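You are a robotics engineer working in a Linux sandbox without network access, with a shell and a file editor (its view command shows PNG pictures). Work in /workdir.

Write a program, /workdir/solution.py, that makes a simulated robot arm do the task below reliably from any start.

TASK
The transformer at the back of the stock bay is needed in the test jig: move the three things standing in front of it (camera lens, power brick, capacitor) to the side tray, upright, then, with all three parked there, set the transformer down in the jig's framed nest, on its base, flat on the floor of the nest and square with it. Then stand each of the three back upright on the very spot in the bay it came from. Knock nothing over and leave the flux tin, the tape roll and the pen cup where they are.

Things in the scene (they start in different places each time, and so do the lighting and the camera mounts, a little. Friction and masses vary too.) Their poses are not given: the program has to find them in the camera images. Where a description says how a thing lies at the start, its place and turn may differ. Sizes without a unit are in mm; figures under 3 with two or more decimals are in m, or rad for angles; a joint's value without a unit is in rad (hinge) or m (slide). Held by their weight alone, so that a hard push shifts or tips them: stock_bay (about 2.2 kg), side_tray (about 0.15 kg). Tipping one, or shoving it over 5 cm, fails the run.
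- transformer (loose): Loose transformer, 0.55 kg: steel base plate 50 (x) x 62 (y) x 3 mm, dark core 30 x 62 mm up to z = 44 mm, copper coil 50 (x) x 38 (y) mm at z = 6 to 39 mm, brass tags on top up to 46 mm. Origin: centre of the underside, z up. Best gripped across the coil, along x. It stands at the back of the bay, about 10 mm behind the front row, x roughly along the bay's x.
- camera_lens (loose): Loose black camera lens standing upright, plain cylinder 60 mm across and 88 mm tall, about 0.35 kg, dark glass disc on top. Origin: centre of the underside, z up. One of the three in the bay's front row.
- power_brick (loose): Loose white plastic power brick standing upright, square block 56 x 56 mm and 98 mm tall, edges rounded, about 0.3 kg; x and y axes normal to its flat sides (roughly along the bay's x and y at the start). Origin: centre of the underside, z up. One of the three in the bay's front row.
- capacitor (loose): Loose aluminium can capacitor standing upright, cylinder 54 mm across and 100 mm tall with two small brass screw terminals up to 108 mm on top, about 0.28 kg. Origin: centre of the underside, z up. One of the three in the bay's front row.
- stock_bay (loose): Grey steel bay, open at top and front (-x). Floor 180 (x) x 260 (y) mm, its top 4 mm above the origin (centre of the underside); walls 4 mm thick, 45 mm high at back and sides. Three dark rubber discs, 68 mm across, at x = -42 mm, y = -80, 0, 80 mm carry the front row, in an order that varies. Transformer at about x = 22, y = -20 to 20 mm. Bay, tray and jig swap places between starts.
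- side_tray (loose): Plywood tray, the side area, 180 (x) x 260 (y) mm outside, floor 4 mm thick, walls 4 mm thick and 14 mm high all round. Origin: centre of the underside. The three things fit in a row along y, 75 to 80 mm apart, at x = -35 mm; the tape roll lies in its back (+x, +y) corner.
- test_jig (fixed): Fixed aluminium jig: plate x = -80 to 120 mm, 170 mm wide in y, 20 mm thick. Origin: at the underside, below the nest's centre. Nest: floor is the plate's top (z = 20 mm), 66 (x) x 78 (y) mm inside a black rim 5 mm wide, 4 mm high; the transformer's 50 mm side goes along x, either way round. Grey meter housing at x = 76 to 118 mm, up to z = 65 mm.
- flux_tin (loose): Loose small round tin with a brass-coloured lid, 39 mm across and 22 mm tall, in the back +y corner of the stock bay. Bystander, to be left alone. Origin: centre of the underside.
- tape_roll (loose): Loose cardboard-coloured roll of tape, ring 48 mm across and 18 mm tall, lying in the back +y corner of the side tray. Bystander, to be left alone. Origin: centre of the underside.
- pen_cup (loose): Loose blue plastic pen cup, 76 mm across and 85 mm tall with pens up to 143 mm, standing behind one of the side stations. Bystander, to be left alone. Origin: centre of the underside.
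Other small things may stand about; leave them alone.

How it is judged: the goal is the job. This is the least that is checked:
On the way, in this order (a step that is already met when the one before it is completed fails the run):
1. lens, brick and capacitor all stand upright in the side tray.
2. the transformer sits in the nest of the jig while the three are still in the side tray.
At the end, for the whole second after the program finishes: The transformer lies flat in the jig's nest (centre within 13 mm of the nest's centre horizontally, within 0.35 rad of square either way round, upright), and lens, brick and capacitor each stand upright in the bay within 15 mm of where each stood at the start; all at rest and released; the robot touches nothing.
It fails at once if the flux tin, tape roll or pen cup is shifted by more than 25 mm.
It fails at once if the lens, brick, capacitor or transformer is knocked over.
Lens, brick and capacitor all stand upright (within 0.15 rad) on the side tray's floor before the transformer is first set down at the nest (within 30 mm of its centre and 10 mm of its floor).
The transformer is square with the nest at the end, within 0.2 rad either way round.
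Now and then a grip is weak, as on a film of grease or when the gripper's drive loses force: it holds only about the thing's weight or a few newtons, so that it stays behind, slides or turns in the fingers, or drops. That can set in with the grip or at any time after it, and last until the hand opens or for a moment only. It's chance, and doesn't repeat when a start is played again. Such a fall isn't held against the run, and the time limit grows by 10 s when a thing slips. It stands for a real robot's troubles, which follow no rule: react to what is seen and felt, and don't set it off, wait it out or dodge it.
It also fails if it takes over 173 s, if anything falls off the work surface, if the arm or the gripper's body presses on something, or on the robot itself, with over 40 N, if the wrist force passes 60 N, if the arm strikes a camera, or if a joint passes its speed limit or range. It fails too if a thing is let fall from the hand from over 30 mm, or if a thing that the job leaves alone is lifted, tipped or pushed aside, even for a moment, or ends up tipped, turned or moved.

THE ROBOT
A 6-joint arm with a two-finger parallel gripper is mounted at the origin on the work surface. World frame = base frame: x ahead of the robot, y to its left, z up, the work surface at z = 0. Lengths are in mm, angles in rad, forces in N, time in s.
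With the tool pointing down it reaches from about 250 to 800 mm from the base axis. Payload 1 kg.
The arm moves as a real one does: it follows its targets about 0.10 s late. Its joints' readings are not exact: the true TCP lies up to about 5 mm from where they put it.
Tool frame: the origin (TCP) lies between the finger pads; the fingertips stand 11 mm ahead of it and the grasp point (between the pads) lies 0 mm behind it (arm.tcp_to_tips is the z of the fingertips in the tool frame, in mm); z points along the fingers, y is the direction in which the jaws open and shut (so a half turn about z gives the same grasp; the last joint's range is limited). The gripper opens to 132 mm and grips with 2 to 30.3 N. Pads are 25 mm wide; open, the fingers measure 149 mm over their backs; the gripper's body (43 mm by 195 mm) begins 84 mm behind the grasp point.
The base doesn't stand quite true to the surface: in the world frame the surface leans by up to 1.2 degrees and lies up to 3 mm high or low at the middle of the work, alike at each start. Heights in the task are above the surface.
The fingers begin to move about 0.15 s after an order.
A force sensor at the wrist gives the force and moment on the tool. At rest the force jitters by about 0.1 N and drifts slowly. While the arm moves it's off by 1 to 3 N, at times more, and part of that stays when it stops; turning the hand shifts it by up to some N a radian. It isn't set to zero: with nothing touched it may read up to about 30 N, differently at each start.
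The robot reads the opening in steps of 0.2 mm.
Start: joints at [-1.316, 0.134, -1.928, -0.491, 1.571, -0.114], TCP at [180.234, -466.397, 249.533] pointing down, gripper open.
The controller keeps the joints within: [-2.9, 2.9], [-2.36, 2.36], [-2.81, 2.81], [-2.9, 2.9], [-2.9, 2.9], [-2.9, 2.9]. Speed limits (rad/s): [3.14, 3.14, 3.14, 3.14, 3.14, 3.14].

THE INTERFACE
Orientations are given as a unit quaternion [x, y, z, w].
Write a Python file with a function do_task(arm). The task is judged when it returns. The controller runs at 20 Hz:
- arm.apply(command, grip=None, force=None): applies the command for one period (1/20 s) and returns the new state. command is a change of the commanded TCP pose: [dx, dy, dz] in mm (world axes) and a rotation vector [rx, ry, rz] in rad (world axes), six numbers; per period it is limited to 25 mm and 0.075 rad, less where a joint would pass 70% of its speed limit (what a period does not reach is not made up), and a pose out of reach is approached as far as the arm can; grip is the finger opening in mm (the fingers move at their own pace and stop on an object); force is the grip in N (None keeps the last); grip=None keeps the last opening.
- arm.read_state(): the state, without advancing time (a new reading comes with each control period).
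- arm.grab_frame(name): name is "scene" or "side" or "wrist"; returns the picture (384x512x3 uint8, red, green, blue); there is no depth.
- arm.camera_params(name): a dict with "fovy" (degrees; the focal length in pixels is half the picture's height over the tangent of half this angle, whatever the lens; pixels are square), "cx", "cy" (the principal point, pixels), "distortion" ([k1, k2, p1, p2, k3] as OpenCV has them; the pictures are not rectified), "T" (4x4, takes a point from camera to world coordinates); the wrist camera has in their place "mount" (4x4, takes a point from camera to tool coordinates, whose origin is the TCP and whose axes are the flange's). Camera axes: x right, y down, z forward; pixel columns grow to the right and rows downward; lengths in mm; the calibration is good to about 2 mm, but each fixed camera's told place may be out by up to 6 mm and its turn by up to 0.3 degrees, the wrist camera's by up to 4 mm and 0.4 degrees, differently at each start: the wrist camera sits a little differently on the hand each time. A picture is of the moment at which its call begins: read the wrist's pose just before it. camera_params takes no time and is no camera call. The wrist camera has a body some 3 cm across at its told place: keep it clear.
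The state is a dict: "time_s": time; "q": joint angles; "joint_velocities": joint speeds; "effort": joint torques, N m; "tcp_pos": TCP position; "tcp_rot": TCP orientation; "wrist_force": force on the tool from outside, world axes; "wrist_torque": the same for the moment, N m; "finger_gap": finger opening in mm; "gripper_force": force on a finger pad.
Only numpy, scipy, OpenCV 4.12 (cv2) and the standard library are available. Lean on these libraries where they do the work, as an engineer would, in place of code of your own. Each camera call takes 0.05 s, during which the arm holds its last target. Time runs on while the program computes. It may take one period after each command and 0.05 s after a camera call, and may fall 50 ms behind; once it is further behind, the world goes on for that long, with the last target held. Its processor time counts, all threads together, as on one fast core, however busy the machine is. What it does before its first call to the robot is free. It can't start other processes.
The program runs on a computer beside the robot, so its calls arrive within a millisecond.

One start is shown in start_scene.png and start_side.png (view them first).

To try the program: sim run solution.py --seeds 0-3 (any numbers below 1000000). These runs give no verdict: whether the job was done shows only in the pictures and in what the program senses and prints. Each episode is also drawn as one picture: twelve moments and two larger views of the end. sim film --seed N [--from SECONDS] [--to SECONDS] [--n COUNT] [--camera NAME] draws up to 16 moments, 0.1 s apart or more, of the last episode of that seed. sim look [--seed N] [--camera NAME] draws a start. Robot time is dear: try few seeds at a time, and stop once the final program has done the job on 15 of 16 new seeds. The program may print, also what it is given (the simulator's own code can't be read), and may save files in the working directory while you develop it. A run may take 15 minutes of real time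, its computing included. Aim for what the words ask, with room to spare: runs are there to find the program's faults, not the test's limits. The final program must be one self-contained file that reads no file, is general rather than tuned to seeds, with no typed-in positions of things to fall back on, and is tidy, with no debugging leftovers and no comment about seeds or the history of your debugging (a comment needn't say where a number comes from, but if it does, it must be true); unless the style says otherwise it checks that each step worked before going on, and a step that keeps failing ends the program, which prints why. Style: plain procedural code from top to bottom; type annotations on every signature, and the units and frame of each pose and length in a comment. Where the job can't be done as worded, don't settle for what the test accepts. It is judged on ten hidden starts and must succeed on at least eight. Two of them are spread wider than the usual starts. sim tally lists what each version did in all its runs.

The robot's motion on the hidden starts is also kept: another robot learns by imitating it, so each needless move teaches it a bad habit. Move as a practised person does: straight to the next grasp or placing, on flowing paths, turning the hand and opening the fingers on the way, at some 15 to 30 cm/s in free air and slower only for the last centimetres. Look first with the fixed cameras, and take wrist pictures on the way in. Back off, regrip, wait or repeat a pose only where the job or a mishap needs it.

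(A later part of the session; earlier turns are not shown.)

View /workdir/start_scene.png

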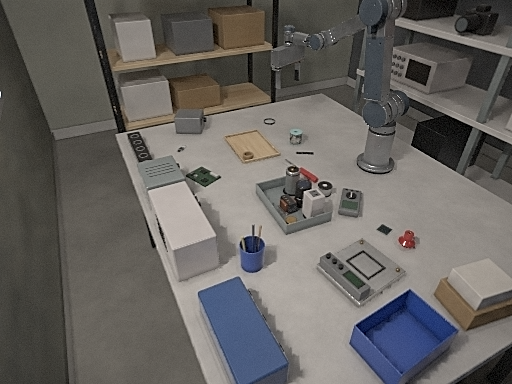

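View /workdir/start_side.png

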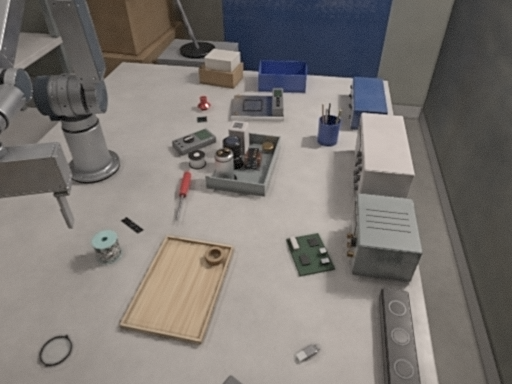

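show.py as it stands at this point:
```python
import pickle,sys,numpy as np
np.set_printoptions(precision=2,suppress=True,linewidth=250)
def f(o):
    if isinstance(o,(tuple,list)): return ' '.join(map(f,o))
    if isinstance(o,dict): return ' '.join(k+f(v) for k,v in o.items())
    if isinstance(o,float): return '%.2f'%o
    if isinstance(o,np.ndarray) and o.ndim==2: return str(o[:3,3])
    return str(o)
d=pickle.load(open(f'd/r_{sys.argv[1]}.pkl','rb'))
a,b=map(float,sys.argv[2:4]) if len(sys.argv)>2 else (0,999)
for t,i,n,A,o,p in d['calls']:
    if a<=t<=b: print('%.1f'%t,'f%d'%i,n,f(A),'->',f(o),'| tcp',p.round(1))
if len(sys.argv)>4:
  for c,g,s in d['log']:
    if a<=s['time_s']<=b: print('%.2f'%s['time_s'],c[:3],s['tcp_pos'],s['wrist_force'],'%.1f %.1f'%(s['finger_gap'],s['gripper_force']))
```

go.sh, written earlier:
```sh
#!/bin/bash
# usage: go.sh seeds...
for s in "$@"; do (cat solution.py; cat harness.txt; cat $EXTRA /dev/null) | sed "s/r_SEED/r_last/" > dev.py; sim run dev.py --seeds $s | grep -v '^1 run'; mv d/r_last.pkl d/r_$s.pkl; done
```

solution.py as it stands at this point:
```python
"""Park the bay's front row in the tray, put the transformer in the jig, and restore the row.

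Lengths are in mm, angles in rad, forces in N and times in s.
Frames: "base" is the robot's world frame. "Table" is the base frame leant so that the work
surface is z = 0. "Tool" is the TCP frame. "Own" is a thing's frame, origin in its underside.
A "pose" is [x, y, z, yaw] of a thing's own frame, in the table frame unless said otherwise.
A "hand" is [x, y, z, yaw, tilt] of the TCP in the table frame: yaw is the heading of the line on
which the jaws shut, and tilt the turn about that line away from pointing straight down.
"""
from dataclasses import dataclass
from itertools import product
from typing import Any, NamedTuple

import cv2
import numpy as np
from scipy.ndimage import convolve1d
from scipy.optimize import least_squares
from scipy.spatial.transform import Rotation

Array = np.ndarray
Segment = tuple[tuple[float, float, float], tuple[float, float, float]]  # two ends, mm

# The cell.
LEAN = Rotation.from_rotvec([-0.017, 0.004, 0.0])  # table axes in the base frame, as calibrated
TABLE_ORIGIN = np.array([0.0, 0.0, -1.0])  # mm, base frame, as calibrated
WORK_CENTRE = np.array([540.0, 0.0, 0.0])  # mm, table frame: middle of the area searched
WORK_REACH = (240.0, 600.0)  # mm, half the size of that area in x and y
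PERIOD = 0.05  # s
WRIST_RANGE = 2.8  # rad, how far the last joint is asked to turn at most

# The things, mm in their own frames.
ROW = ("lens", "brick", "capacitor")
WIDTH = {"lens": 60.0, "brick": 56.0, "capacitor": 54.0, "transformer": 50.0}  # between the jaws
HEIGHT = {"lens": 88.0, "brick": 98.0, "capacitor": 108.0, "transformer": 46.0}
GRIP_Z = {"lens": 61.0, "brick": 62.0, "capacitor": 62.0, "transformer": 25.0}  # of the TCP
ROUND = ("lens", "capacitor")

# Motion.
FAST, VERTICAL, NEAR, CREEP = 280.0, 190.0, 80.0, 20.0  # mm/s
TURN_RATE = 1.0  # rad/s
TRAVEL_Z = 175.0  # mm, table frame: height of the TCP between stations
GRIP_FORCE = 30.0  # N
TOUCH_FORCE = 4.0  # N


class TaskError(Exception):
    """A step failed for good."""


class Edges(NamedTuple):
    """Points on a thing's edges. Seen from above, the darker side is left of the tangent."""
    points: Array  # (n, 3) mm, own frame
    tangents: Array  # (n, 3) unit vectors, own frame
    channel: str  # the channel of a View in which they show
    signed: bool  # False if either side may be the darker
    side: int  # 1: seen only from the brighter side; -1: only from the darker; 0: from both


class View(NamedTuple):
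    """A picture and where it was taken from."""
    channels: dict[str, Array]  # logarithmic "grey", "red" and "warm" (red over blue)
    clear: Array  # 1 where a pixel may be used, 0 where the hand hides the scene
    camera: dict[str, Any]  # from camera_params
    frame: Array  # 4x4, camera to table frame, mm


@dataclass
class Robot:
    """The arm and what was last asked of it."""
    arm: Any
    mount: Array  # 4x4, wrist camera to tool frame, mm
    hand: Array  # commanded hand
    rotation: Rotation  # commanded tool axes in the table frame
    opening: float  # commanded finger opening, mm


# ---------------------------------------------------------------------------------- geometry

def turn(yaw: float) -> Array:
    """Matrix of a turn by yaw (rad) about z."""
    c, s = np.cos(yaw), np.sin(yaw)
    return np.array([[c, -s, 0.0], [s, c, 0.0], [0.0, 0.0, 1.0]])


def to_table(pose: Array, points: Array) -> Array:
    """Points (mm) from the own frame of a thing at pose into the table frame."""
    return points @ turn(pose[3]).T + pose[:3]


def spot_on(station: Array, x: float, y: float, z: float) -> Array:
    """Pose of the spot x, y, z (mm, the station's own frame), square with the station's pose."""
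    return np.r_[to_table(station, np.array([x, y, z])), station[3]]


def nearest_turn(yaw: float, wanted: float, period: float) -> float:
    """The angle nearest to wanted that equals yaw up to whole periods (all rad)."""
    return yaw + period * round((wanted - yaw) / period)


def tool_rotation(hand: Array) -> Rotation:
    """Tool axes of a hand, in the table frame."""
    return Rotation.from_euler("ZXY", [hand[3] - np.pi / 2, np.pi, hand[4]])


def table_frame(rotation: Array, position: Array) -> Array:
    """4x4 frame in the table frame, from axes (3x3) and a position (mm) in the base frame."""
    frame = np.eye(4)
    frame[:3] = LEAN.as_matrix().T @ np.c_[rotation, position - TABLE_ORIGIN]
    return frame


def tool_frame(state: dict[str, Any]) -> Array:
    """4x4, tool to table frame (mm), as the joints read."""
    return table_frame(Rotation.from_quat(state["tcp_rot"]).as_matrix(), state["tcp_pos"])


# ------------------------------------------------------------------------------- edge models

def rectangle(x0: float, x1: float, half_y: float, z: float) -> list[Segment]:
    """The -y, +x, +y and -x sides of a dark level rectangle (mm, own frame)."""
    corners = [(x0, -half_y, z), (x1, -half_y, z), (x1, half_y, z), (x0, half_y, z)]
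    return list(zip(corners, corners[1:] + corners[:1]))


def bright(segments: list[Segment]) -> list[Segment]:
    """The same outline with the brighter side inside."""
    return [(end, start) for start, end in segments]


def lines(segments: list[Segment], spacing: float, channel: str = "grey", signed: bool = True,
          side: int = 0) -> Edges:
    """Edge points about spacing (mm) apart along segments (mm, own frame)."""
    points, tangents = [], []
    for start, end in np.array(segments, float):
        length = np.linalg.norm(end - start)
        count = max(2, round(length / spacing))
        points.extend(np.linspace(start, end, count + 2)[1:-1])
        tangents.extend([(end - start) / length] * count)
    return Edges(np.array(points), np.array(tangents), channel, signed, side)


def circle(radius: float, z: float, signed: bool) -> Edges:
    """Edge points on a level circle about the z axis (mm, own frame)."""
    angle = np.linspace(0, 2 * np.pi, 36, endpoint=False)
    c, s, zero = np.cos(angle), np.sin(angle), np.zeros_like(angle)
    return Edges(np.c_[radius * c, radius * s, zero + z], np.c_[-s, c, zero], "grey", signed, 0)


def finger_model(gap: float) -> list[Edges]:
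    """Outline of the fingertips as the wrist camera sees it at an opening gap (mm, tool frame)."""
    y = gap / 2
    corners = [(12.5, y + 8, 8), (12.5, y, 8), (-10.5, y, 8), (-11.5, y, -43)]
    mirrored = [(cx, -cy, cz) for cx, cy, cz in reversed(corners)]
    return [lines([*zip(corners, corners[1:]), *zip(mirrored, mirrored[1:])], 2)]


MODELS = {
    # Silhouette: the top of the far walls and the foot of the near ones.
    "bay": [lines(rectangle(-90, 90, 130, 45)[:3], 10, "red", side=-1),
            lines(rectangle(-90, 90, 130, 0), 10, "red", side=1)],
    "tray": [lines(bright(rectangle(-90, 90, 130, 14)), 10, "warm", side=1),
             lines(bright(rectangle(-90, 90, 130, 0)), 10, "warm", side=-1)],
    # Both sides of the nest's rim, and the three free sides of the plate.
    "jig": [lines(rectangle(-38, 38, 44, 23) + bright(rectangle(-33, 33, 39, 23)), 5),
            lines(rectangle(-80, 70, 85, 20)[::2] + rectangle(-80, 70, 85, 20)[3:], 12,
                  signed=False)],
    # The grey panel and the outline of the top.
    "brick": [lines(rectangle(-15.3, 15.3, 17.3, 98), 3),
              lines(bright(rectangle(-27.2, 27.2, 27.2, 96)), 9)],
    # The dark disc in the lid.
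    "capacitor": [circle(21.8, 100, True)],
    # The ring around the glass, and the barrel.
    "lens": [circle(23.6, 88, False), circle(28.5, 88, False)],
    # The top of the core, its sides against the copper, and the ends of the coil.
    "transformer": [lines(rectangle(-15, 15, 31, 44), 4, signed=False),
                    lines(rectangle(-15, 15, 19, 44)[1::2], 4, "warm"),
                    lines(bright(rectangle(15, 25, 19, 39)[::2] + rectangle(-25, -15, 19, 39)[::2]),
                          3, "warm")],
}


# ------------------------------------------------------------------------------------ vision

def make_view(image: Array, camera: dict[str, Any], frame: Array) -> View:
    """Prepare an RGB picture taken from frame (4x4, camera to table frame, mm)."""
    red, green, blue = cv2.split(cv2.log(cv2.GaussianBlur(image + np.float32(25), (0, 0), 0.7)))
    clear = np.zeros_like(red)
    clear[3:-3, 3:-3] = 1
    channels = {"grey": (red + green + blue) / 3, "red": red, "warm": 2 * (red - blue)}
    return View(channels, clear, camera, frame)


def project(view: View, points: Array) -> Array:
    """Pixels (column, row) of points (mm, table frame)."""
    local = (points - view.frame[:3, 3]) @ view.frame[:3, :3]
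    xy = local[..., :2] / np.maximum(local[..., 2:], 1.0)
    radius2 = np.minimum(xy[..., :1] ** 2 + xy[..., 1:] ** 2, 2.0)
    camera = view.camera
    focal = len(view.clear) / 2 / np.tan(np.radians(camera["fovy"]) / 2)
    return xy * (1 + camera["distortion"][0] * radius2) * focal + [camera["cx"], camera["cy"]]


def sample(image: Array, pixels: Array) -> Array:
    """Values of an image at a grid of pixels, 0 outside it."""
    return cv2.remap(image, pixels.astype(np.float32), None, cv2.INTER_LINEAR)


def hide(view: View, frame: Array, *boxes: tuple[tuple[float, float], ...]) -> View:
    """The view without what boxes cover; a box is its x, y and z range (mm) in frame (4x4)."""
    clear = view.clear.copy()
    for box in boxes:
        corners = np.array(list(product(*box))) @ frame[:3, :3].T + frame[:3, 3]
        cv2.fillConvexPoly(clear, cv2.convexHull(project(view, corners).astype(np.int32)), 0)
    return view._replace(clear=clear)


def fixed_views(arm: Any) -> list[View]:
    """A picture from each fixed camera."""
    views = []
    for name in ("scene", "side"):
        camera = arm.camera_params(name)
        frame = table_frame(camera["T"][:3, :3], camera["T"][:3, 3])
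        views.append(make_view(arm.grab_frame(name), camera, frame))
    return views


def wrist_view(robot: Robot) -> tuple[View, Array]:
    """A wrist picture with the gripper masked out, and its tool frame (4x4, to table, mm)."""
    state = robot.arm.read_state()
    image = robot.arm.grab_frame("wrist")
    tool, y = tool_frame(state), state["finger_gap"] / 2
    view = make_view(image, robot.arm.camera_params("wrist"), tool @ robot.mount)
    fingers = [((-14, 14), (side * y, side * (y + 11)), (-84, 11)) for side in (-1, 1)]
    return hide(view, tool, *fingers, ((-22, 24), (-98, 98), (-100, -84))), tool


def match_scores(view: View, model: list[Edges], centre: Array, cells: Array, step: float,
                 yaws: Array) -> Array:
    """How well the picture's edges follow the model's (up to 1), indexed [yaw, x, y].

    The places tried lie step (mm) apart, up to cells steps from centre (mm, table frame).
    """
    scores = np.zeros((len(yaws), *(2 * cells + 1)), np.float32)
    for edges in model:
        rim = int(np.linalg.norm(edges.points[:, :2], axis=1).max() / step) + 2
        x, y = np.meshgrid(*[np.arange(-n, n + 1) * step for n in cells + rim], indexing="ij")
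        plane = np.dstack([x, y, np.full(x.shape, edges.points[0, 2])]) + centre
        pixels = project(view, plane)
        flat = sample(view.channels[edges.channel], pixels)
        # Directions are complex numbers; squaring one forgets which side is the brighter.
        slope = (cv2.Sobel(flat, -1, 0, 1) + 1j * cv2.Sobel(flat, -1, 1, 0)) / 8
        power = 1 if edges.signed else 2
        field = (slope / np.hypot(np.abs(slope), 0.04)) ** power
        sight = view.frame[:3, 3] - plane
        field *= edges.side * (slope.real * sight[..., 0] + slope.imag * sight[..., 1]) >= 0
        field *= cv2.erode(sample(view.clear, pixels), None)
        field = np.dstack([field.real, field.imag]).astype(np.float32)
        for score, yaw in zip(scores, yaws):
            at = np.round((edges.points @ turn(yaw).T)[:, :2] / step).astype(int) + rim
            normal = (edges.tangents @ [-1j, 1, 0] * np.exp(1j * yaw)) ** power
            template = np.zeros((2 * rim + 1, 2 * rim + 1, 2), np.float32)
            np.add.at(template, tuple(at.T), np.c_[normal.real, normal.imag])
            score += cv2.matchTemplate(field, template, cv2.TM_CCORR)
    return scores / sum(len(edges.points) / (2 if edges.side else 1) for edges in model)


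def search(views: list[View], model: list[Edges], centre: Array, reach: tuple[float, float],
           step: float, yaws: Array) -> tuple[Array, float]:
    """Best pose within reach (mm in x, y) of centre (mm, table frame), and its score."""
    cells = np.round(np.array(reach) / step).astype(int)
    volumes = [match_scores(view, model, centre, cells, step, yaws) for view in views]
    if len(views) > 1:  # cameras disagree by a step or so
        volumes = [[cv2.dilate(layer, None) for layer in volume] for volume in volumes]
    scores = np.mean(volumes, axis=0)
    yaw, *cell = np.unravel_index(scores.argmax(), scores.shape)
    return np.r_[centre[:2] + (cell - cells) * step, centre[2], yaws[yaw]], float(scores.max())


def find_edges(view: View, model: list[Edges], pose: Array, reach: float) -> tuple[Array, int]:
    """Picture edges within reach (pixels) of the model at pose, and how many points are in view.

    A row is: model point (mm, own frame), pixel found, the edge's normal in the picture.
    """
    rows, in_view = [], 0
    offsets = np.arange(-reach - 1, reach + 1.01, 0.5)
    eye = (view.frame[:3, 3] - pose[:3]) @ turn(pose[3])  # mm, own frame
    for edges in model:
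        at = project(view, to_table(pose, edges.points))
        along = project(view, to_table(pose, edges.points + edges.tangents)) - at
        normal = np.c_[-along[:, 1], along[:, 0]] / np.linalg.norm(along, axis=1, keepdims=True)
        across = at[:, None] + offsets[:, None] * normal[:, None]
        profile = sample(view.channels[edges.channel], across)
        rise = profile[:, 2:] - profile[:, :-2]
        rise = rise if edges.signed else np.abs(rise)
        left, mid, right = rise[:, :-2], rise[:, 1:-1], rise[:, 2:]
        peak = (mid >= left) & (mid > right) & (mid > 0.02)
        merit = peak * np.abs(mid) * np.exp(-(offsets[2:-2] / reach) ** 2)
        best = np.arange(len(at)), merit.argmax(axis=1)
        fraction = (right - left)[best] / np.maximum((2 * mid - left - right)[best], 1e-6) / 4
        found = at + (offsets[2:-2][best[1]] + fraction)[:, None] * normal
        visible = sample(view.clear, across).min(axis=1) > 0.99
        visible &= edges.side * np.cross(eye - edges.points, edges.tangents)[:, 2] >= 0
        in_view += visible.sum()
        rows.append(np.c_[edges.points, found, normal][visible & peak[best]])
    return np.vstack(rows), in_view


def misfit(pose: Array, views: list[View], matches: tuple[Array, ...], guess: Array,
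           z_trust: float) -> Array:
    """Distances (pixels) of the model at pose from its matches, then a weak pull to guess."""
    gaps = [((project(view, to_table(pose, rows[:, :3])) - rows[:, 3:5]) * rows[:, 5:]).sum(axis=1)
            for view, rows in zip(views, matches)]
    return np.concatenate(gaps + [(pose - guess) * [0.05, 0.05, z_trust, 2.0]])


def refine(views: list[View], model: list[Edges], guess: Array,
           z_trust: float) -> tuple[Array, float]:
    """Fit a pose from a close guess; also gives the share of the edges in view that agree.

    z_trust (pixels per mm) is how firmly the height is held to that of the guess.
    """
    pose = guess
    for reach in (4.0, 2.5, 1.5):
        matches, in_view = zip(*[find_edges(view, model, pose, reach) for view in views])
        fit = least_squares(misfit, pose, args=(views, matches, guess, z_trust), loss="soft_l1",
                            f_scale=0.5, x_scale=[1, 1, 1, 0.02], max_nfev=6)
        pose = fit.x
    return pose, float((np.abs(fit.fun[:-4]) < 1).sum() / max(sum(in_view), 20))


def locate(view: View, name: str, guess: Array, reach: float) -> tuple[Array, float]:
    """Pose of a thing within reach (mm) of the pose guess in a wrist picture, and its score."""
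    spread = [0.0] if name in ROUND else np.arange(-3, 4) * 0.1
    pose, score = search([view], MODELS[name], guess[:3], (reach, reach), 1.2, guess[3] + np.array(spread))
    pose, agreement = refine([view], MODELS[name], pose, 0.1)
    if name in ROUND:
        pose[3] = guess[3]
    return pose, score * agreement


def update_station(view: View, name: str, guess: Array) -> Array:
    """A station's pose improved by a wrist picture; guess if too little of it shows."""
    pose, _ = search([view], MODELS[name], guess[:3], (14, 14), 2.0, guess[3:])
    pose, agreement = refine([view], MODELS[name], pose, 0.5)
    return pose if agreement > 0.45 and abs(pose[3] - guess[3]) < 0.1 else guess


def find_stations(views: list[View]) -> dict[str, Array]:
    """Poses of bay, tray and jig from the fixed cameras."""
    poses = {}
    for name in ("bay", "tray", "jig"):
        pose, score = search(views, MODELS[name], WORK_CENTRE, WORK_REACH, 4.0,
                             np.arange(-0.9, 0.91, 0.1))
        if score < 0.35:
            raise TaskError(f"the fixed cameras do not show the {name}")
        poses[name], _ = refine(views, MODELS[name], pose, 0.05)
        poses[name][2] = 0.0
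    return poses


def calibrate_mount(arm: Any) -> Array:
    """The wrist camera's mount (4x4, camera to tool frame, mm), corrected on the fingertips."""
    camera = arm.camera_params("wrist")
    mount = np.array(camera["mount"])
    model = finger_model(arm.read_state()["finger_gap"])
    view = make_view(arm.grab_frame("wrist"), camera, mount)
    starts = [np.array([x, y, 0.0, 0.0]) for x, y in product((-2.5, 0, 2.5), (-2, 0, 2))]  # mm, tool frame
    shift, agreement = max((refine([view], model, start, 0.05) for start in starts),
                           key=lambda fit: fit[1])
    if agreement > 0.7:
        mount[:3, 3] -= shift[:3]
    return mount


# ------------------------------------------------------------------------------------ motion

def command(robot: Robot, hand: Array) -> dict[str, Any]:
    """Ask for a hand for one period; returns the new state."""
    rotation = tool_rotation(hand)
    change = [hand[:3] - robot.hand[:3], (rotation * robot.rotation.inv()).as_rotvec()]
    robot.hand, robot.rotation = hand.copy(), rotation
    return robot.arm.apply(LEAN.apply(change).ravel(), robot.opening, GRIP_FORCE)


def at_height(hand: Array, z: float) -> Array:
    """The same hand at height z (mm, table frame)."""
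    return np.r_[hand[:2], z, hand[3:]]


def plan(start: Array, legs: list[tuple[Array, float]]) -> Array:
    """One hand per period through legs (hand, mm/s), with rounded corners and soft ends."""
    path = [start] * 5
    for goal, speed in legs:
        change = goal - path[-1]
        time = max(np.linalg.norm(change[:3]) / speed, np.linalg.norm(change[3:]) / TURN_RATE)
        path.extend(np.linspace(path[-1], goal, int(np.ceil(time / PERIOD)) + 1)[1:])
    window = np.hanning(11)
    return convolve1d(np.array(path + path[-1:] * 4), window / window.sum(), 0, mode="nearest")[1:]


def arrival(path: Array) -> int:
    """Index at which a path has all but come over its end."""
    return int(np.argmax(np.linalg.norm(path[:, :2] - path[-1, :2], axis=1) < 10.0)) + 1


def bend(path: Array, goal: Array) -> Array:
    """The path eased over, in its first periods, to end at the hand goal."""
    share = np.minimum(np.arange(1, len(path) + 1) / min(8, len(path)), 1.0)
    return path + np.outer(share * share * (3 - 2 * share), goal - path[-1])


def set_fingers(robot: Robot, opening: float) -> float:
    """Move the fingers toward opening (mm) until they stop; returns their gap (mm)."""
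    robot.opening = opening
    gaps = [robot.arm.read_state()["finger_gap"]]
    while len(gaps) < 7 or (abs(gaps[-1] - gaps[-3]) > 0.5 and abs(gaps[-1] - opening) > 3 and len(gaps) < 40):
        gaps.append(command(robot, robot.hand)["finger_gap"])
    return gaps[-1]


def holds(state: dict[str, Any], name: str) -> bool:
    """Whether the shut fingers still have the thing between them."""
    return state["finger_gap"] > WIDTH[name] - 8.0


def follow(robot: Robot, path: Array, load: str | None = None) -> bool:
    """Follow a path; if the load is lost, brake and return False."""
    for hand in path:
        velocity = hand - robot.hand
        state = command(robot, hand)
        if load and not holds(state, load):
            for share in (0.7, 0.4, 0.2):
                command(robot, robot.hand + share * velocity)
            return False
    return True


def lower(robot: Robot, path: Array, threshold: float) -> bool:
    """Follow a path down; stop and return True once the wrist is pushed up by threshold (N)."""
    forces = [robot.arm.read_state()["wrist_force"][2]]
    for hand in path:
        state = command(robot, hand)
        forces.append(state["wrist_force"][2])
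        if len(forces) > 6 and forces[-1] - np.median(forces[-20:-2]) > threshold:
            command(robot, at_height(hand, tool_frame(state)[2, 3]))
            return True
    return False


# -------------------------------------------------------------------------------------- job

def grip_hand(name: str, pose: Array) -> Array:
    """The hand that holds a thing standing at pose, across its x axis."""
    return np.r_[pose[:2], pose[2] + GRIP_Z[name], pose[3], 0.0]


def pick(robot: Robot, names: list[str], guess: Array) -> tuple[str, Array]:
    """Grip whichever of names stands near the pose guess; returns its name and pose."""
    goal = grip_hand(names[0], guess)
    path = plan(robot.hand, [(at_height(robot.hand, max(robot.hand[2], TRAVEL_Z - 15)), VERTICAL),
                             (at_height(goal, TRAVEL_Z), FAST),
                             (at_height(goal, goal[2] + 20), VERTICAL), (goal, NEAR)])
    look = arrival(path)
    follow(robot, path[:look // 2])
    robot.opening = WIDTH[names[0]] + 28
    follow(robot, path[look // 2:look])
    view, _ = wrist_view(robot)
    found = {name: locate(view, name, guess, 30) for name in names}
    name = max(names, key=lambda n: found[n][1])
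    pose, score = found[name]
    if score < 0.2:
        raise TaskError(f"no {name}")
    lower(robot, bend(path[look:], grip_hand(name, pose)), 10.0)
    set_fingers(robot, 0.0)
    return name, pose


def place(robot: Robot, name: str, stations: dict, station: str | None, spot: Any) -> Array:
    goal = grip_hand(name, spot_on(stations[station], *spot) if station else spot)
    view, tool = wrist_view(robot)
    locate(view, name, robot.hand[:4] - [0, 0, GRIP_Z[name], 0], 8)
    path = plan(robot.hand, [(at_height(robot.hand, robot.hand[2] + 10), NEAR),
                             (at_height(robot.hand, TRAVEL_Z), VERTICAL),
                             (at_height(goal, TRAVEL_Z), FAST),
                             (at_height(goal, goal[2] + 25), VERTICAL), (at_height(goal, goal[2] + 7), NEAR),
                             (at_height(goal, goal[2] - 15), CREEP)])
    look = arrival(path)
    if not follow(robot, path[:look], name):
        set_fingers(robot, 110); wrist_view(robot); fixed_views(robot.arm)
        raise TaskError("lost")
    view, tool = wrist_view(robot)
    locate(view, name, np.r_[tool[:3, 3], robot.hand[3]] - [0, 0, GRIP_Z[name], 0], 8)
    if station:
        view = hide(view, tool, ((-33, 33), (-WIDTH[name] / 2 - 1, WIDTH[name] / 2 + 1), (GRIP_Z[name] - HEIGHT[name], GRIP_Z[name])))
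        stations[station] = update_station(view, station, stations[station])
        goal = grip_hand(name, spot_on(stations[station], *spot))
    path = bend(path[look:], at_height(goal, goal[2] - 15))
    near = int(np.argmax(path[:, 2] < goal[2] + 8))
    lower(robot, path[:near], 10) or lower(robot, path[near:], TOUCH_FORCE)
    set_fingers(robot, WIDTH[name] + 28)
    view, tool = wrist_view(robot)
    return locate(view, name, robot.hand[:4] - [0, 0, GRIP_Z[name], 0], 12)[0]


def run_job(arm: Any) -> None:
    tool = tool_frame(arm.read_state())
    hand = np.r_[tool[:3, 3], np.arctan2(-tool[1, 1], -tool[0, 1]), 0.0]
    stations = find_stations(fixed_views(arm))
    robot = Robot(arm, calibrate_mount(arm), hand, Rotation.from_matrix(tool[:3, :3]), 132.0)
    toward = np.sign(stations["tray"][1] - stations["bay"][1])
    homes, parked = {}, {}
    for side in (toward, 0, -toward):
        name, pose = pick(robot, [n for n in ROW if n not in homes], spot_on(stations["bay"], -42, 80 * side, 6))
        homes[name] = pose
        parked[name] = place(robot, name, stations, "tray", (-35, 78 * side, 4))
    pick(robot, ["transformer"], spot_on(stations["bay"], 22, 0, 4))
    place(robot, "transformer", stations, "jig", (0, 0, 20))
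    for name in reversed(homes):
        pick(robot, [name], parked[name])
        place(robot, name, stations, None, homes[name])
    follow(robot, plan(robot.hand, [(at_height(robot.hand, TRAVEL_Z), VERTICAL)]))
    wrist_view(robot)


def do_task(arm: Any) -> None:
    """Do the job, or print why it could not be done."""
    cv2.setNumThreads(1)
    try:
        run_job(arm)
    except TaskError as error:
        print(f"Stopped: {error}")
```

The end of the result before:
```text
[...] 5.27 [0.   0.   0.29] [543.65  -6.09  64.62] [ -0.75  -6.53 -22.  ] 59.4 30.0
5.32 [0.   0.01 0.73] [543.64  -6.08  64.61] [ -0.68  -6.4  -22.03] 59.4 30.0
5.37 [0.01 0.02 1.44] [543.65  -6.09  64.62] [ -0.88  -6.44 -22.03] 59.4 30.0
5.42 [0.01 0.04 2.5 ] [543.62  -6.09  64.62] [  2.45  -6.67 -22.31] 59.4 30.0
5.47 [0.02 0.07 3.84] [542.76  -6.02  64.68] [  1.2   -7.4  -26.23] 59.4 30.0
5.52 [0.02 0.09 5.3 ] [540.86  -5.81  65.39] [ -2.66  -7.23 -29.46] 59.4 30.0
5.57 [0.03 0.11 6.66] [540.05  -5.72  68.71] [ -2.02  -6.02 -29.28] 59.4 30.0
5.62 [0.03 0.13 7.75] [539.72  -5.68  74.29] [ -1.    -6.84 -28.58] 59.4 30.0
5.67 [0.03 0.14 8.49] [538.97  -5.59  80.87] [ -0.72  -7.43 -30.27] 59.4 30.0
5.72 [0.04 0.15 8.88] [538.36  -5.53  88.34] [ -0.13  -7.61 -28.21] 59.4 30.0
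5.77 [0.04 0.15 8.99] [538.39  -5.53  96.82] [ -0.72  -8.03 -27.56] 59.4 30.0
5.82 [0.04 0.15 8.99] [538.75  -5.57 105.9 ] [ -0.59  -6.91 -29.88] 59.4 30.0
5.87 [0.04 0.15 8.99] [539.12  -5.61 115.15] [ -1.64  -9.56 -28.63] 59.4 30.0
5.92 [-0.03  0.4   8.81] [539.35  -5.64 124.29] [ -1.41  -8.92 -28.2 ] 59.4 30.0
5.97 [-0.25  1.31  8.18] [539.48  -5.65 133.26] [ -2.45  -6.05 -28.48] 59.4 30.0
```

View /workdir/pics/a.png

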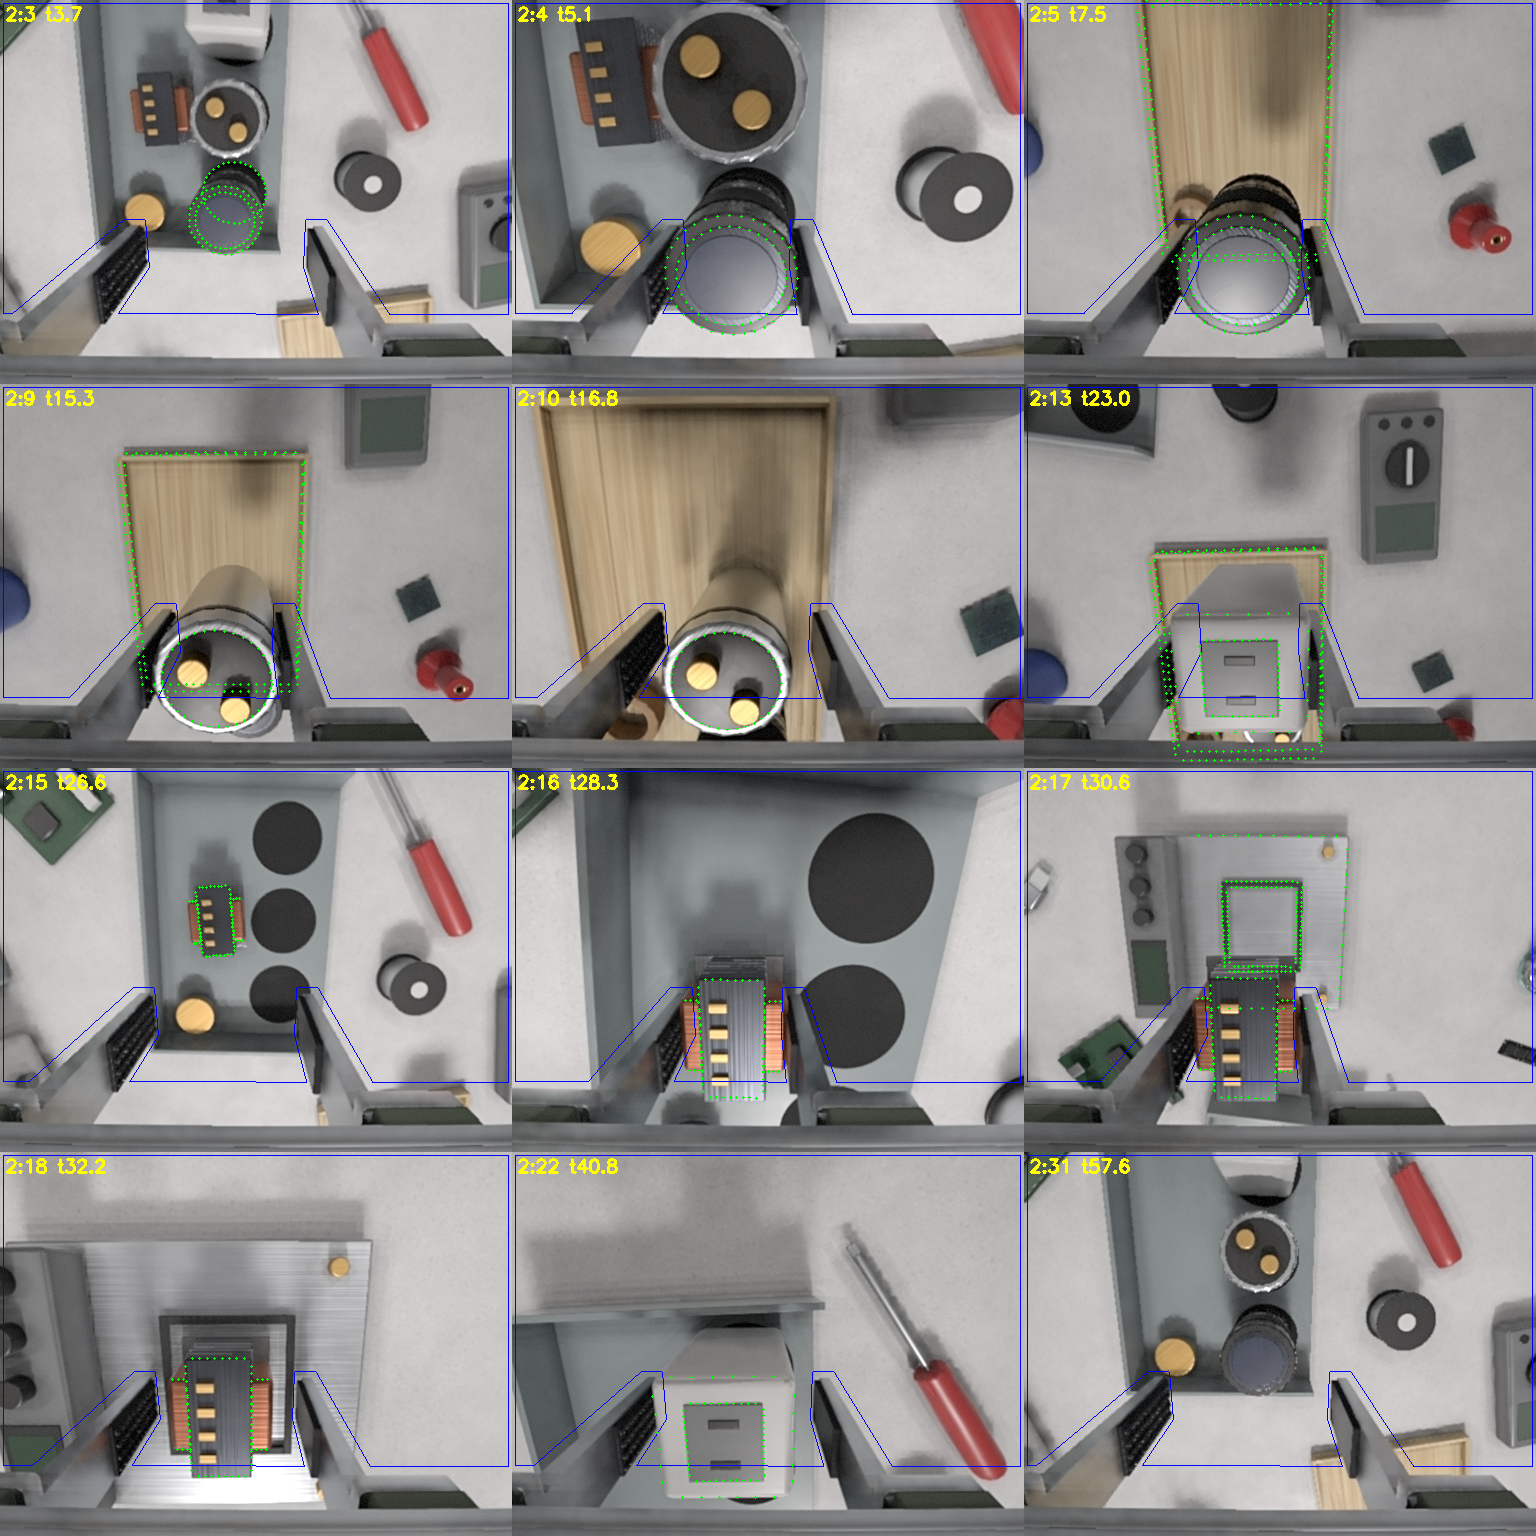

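```bash
cd /workdir; python3 - <<'E'
s=open('solution.py').read()
s=s.replace("((-22, 24), (-98, 98), (-100, -84))","((-22, 12), (-98, 98), (-100, -84))")
s=s.replace('''    yaw, *cell = np.unravel''','''    x, y = np.ogrid[-1:1:scores.shape[1] * 1j, -1:1:scores.shape[2] * 1j]
    scores -= 0.03 * np.hypot(x, y)  # of equally good places, take the nearest
    yaw, *cell = np.unravel''')
s=s.replace("refine([view], MODELS[name], pose, 0.5)","refine([view], MODELS[name], pose, 20.0)")
s=s.replace("locate(view, name, guess, 30)","locate(view, name, guess, 32 if name == 'transformer' else 20)").replace("score < 0.2:","score < 0.15:")
open('solution.py','w').write(s)
E
./go.sh 0 3 8 14 15 12; for s in 0 3 8 14 15 12; do echo == $s; python3 show.py $s | grep -E 'find_st|calib| (20|32) ->|update|True' | cut -c1-170; done
```

```text
seed 0: ran (71.72 s, 1.12 s of it while the program computed)
  peaks (forces smoothed over 0.04 s; joint_speed as a share of its limit): {'wrist_N': 12.49, 'joint_speed': 0.41}
seed 0 drawn, picture: /workdir/pics/film_19_0.png
seed 3: ran (69.28 s, 1.02 s of it while the program computed)
  peaks (forces smoothed over 0.04 s; joint_speed as a share of its limit): {'wrist_N': 17.89, 'joint_speed': 0.3}
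seed 3 drawn, picture: /workdir/pics/film_20_3.png
seed 8: ran (4.49 s, 0.94 s of it while the program computed)
  peaks (forces smoothed over 0.04 s; joint_speed as a share of its limit): {'wrist_N': 1.37, 'joint_speed': 0.28}
  printed:
    Stopped: no brick
seed 8 drawn, picture: /workdir/pics/film_21_8.png
seed 14: ran (70.45 s, 1.1 s of it while the program computed)
  peaks (forces smoothed over 0.04 s; joint_speed as a share of its limit): {'wrist_N': 13.2, 'joint_speed': 0.3}
seed 14 drawn, picture: /workdir/pics/film_22_14.png
seed 15: ran (28.32 s, 1.17 s of it while the program computed)
  peaks (forces smoothed over 0.04 s; joint_speed as a share of its limit): {'wrist_N': 12.09, 'joint_speed': 0.27}
  printed:
    Stopped: no transformer
seed 15 drawn, picture: /workdir/pics/film_23_15.png
seed 12: ran (71.67 s, 1.32 s of it while the program computed)
  peaks (forces smoothed over 0.04 s; joint_speed as a share of its limit): {'wrist_N': 35.11, 'joint_speed': 0.37}
seed 12 drawn, picture: /workdir/pics/film_24_12.png
== 0
1.1 f1 find_stations  -> bay[ 479.29 -394.07    0.     -0.59] tray[498.53 372.26   0.     0.09] jig[603.08 -55.94   0.    -0.25] | tcp [ 179.1 -470.   242.4]
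1.1 f2 calibrate_mount  -> [  69.83   15.4  -143.12] | tcp [ 179.1 -470.   242.4]
2.7 f3 locate lens [ 488.87 -304.22    6.     -0.59] 20 -> [ 503.86 -295.9     0.33   -0.59] 0.72 | tcp [ 471.8 -312.7  177.5]
2.7 f3 locate brick [ 488.87 -304.22    6.     -0.59] 20 -> [ 498.55 -303.27   17.9    -0.34] 0.11 | tcp [ 471.8 -312.7  177.5]
2.7 f3 locate capacitor [ 488.87 -304.22    6.     -0.59] 20 -> [ 497.3  -301.45    6.16   -0.59] 0.98 | tcp [ 476.9 -309.3  173.8]
7.9 f5 update_station tray [498.53 372.26   0.     0.09] -> [507.84 380.48  -0.01   0.09] | tcp [455.9 435.2 169.6]
9.0 f5 lower 4.00 -> True | tcp [466.8 455.3  68. ]
13.2 f7 locate lens [ 444.38 -370.71    6.     -0.59] 20 -> [ 449.18 -369.37    8.67   -0.59] 0.44 | tcp [ 445.3 -358.3  171.9]
13.2 f7 locate brick [ 444.38 -370.71    6.     -0.59] 20 -> [ 428.61 -383.65   13.9    -0.43] 0.05 | tcp [ 445.3 -358.3  171.9]
18.3 f9 update_station tray [507.84 380.48  -0.01   0.09] -> [507.65 378.04  -0.02   0.1 ] | tcp [471.5 365.1 168.5]
19.3 f9 lower 4.00 -> True | tcp [473.2 375.4  69.8]
23.4 f11 locate brick [ 399.89 -437.2     6.     -0.59] 20 -> [ 406.99 -438.47    2.14   -0.55] 0.64 | tcp [ 399.8 -427.7  172.4]
28.5 f13 update_station tray [507.65 378.04  -0.02   0.1 ] -> [508.83 373.27  -0.02   0.09] | tcp [477.2 285.5 168.4]
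29.8 f13 lower 4.00 -> True | tcp [481.9 292.4  64.4]
33.5 f15 locate transformer [ 497.57 -406.3     4.     -0.59] 32 -> [ 509.58 -398.28    2.84   -0.53] 0.65 | tcp [ 496.7 -396.9  172.6]
37.6 f17 update_station jig [603.08 -55.94   0.    -0.25] -> [610.11 -54.85  -0.    -0.23] | tcp [596.4 -71.2 174.1]
39.0 f17 lower 4.00 -> True | tcp [611.8 -55.   45.1]
41.7 f19 locate brick [481.11 291.57   4.92   0.09] 20 -> [481.46 292.11   4.72   0.08] 0.80 | tcp [486.1 272.7 174.2]
47.8 f21 lower 4.00 -> True | tcp [ 408.3 -440.3   69.8]
52.0 f23 locate lens [472.4  373.69   7.54   0.1 ] 20 -> [472.82 376.13   6.4    0.1 ] 0.56 | tcp [473.5 359.5 172.5]
58.3 f25 lower 4.00 -> True | tcp [ 450.1 -370.8   70.6]
62.4 f27 locate capacitor [466.15 454.     6.41   0.09] 20 -> [466.3  455.21   4.59   0.09] 0.99 | tcp [468.5 440.5 173.1]
68.7 f29 lower 4.00 -> True | tcp [ 498.6 -302.8   69.9]
== 3
1.1 f1 find_stations  -> bay[500.33 290.9    0.     0.04] tray[ 571.49 -377.15    0.     -0.12] jig[ 605.06 -116.27    0.      0.01] | tcp [ 179.1 -470.   242.4]
1.1 f2 calibrate_mount  -> [  67.65   16.56 -142.99] | tcp [ 179.1 -470.   242.4]
4.1 f3 locate lens [461.21 209.46   6.     0.04] 20 -> [464.51 209.92   7.71   0.04] 0.32 | tcp [456.1 198.5 171.5]
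4.1 f3 locate brick [461.21 209.46   6.     0.04] 20 -> [471.79 202.51  12.83  -0.15] 0.04 | tcp [456.1 198.5 171.5]
4.1 f3 locate capacitor [461.21 209.46   6.     0.04] 20 -> [440.42 222.59   5.22   0.04] 0.11 | tcp [456.1 198.5 171.5]
8.9 f5 update_station tray [ 571.49 -377.15    0.     -0.12] -> [ 572.   -381.52   -0.     -0.13] | tcp [ 524.6 -441.1  168.6]
9.9 f5 lower 4.00 -> True | tcp [ 529.5 -456.7   73.5]
13.8 f7 locate brick [458.36 289.4    6.     0.04] 20 -> [465.11 294.74  -0.71  -0.17] 0.14 | tcp [460.6 275.7 172.6]
13.8 f7 locate capacitor [458.36 289.4    6.     0.04] 20 -> [464.8  294.36   5.02   0.04] 0.98 | tcp [460.6 275.7 172.6]
18.6 f9 update_station tray [ 572.   -381.52   -0.     -0.13] -> [ 572.14 -382.6     0.     -0.12] | tcp [ 536.8 -364.1  169. ]
19.6 f9 lower 4.00 -> True | tcp [ 538.8 -379.6   71.4]
23.5 f11 locate brick [455.5  369.35   6.     0.04] 20 -> [460.05 375.03   5.22   0.11] 0.71 | tcp [458.4 355.1 172.5]
28.4 f13 update_station tray [ 572.14 -382.6     0.     -0.12] -> [ 571.99 -383.39    0.     -0.12] | tcp [ 545.8 -286.8  168.7]
29.4 f13 lower 4.00 -> True | tcp [ 547.9 -302.9   71.3]
32.7 f15 locate transformer [522.32 291.69   4.     0.04] 32 -> [528.32 308.06   1.43  -0.04] 0.61 | tcp [523.6 277.4 171.9]
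37.1 f17 update_station jig [ 605.06 -116.27    0.      0.01] -> [ 605.39 -113.47   -0.     -0.  ] | tcp [ 601.6 -104.9  170. ]
38.4 f17 lower 4.00 -> True | tcp [ 606.8 -114.3   45.7]
40.5 f19 locate brick [ 546.82 -302.4     7.47   -0.12] 20 -> [ 547.4  -301.7     5.5    -0.11] 0.76 | tcp [ 550.8 -287.5  175. ]
46.6 f21 lower 4.00 -> True | tcp [461.  375.1  66.7]
50.6 f23 locate capacitor [ 537.28 -380.32    9.36   -0.12] 20 -> [ 538.22 -379.18    7.97   -0.12] 0.99 | tcp [ 538.2 -367.6  172.7]
56.5 f25 lower 4.00 -> True | tcp [466.3 294.4  69. ]
60.4 f27 locate lens [ 527.88 -452.36   11.19   -0.13] 20 -> [ 529.15 -450.13   10.25   -0.13] 0.37 | tcp [ 529.4 -439.6  172.7]
66.3 f29 lower 4.00 -> True | tcp [466.  209.6  69.8]
== 8
1.0 f1 find_stations  -> bay[499.72 -21.42   0.    -0.06] tray[ 386.8  -322.14    0.     -0.05] jig[442.24 309.49   0.    -0.13] | tcp [ 179.1 -470.   242.4]
1.1 f2 calibrate_mount  -> [  68.66   17.42 -144.03] | tcp [ 179.1 -470.   242.4]
3.0 f3 locate lens [453.36 -98.98   6.    -0.06] 20 -> [433.23 -83.13   5.89  -0.06] 0.07 | tcp [ 441.1 -113.3  176.3]
3.0 f3 locate brick [453.36 -98.98   6.    -0.06] 20 -> [470.27 -96.82   7.54  -0.04] 0.14 | tcp [ 441.1 -113.3  176.3]
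3.0 f3 locate capacitor [453.36 -98.98   6.    -0.06] 20 -> [479.17 -79.48  -7.26  -0.06] 0.07 | tcp [ 441.1 -113.3  176.3]
== 14
1.1 f1 find_stations  -> bay[590.17 292.94   0.    -0.16] tray[ 557.47 -403.57    0.      0.08] jig[654.68 -40.52   0.    -0.22] | tcp [ 179.1 -470.   242.4]
1.2 f2 calibrate_mount  -> [  69.51   15.74 -144.25] | tcp [ 179.1 -470.   242.4]
4.3 f3 locate lens [535.67 220.88   6.    -0.16] 20 -> [547.84 223.4    3.3   -0.16] 0.51 | tcp [529.8 210.5 171.9]
4.3 f3 locate brick [535.67 220.88   6.    -0.16] 20 -> [541.65 220.26  10.98  -0.03] 0.11 | tcp [529.8 210.5 171.9]
4.3 f3 locate capacitor [535.67 220.88   6.    -0.16] 20 -> [544.68 217.63   6.81  -0.16] 0.97 | tcp [529.8 210.5 171.9]
9.2 f5 update_station tray [ 557.47 -403.57    0.      0.08] -> [ 568.12 -407.78   -0.      0.07] | tcp [ 527.8 -466.9  174.3]
10.2 f5 lower 4.00 -> True | tcp [ 539.8 -490.6   72.8]
14.3 f7 locate lens [548.74 299.8    6.    -0.16] 20 -> [546.05 301.14   5.13  -0.16] 0.05 | tcp [548.2 289.6 173.5]
14.3 f7 locate brick [548.74 299.8    6.    -0.16] 20 -> [551.51 298.     7.78  -0.25] 0.90 | tcp [548.2 289.6 173.5]
19.2 f9 update_station tray [ 568.12 -407.78   -0.      0.07] -> [ 567.87 -409.07   -0.01    0.08] | tcp [ 532.  -401.4  171.1]
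20.2 f9 lower 4.00 -> True | tcp [ 534.8 -413.6   73.3]
24.3 f11 locate lens [561.8  378.73   6.    -0.16] 20 -> [563.08 380.4    7.36  -0.16] 0.28 | tcp [563.3 365.4 173.7]
29.2 f13 update_station tray [ 567.87 -409.07   -0.01    0.08] -> [ 568.04 -409.24   -0.01    0.08] | tcp [ 528.9 -313.6  175.2]
30.3 f13 lower 4.00 -> True | tcp [ 528.6 -335.7   71.1]
33.7 f15 locate transformer [611.88 289.35   4.    -0.16] 32 -> [615.09 288.87   4.42  -0.13] 0.58 | tcp [611.  276.8 172.7]
37.7 f17 update_station jig [654.68 -40.52   0.    -0.22] -> [659.46 -42.51  -0.    -0.22] | tcp [652.2 -32.7 171.5]
39.0 f17 lower 4.00 -> True | tcp [660.9 -43.2  48.1]
41.4 f19 locate lens [ 527.04 -336.36    9.36    0.08] 20 -> [ 527.53 -336.11   12.86    0.08] 0.33 | tcp [ 532.5 -320.7  174.1]
47.4 f21 lower 4.00 -> True | tcp [564.7 380.1  74.5]
51.4 f23 locate brick [ 533.16 -411.56    7.67    0.08] 20 -> [ 534.49 -412.54    8.27    0.07] 0.77 | tcp [ 535.6 -399.8  173.6]
57.5 f25 lower 4.00 -> True | tcp [552.6 297.9  70.3]
61.5 f27 locate capacitor [ 538.38 -490.67   10.55    0.07] 20 -> [ 539.73 -490.34    9.6     0.07] 0.98 | tcp [ 541.4 -478.1  173.4]
67.5 f29 lower 4.00 -> True | tcp [546.3 217.4  71. ]
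== 15
1.2 f1 find_stations  -> bay[660.49 132.92   0.     0.  ] tray[ 492.07 -193.97    0.     -0.06] jig[404.53 372.74   0.     0.17] | tcp [ 179.1 -470.   242.4]
1.3 f2 calibrate_mount  -> [  67.46   20.13 -142.47] | tcp [ 179.1 -470.   242.4]
4.0 f3 locate lens [618.78  52.77   6.     0.  ] 20 -> [619.82  61.02   6.13   0.  ] 0.11 | tcp [606.6  38.5 176.9]
4.0 f3 locate brick [618.78  52.77   6.     0.  ] 20 -> [626.32  52.53   7.86   0.05] 0.53 | tcp [606.6  38.5 176.9]
4.1 f3 locate capacitor [618.78  52.77   6.     0.  ] 20 -> [624.99  50.96   3.88   0.  ] 0.07 | tcp [610.3  43.4 173.8]
7.8 f5 update_station tray [ 492.07 -193.97    0.     -0.06] -> [ 498.72 -204.26   -0.     -0.06] | tcp [ 461.4 -255.6  174.3]
8.9 f5 lower 4.00 -> True | tcp [ 460.2 -281.2   70.6]
11.7 f7 locate lens [618.49 132.77   6.     0.  ] 20 -> [627.82 131.53   6.72   0.  ] 0.22 | tcp [614.9 120.2 172.1]
11.7 f7 locate capacitor [618.49 132.77   6.     0.  ] 20 -> [600.58 147.83   9.53   0.  ] 0.08 | tcp [614.9 120.2 172.1]
15.4 f9 update_station tray [ 498.72 -204.26   -0.     -0.06] -> [ 499.22 -204.18   -0.01   -0.07] | tcp [ 468.5 -194.4  170.6]
16.5 f9 lower 4.00 -> True | tcp [ 465.7 -203.3   68.1]
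19.3 f11 locate capacitor [618.21 212.77   6.     0.  ] 20 -> [627.67 214.76   1.1    0.  ] 0.74 | tcp [615.6 199.1 172.5]
23.1 f13 update_station tray [ 499.22 -204.18   -0.01   -0.07] -> [ 499.22 -204.18   -0.01   -0.07] | tcp [ 474.9 -112.1  169.8]
24.4 f13 lower 4.00 -> True | tcp [ 470.9 -125.1   63.4]
26.9 f15 locate transformer [682.49 133.     4.     0.  ] 32 -> [670.69 134.15  -4.73   0.31] 0.03 | tcp [676.6 120.3 172.2]
== 12
1.3 f1 find_stations  -> bay[ 482.43 -329.6     0.     -0.47] tray[486.59 417.79   0.    -0.14] jig[637.36 101.52   0.     0.02] | tcp [ 179.1 -470.   242.4]
1.3 f2 calibrate_mount  -> [  66.56   16.98 -142.39] | tcp [ 179.1 -470.   242.4]
3.0 f3 locate lens [ 481.43 -239.25    6.     -0.47] 20 -> [ 481.9  -250.76    5.82   -0.47] 0.09 | tcp [ 465.8 -250.2  177.1]
3.0 f3 locate brick [ 481.43 -239.25    6.     -0.47] 20 -> [ 481.57 -260.39    6.29   -0.56] 0.68 | tcp [ 465.8 -250.2  177.1]
3.0 f3 locate capacitor [ 481.43 -239.25    6.     -0.47] 20 -> [ 464.3  -235.14    4.87   -0.47] 0.10 | tcp [ 470.3 -246.   173.5]
8.2 f5 update_station tray [486.59 417.79   0.    -0.14] -> [495.67 421.72  -0.02  -0.14] | tcp [464.9 485.6 169.2]
9.4 f5 lower 4.00 -> True | tcp [472.7 504.9  68.7]
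13.5 f7 locate lens [ 445.03 -310.49    6.     -0.47] 20 -> [ 448.14 -329.49    5.53   -0.47] 0.69 | tcp [ 444.4 -300.6  171.9]
13.5 f7 locate capacitor [ 445.03 -310.49    6.     -0.47] 20 -> [ 445.45 -330.35    6.66   -0.47] 0.96 | tcp [ 444.4 -300.6  171.9]
18.6 f9 update_station tray [495.67 421.72  -0.02  -0.14] -> [496.4  421.14  -0.02  -0.14] | tcp [461.8 404.1 172.6]
19.8 f9 lower 4.00 -> True | tcp [462.9 426.2  68.8]
23.9 f11 locate lens [ 408.63 -381.72    6.     -0.47] 20 -> [ 400.02 -402.72   14.55   -0.47] 0.18 | tcp [ 410.7 -369.3  172.2]
28.9 f13 update_station tray [496.4  421.14  -0.02  -0.14] -> [496.01 417.06  -0.03  -0.14] | tcp [450.3 334.3 168.2]
29.9 f13 lower 4.00 -> True | tcp [453.8 347.2  75.6]
33.5 f15 locate transformer [ 502.02 -339.61    4.     -0.47] 32 -> [ 497.2  -363.4     4.22   -0.49] 0.68 | tcp [ 500.  -322.   175.6]
38.1 f17 update_station jig [637.36 101.52   0.     0.02] -> [645.21 101.84   0.     0.02] | tcp [632.8  91.  170.1]
39.4 f17 lower 4.00 -> True | tcp [646.6 102.   47.1]
41.8 f19 locate lens [447.66 336.87  16.26  -0.14] 20 -> [448.89 335.99  22.64  -0.14] 0.29 | tcp [456.9 325.8 172.4]
47.7 f21 lower 4.00 -> True | tcp [ 404.  -405.9   86.5]
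51.8 f23 locate capacitor [462.04 425.44   7.03  -0.14] 20 -> [463.24 427.21   5.78  -0.14] 0.99 | tcp [463.9 411.5 172.9]
58.1 f25 lower 4.00 -> True | tcp [ 446.8 -332.    70.8]
62.3 f27 locate brick [472.56 505.89   4.45  -0.14] 20 -> [473.11 506.86   3.1   -0.13] 0.63 | tcp [475.3 492.  172.9]
68.7 f29 lower 4.00 -> True | tcp [ 482.9 -261.7   68. ]
```

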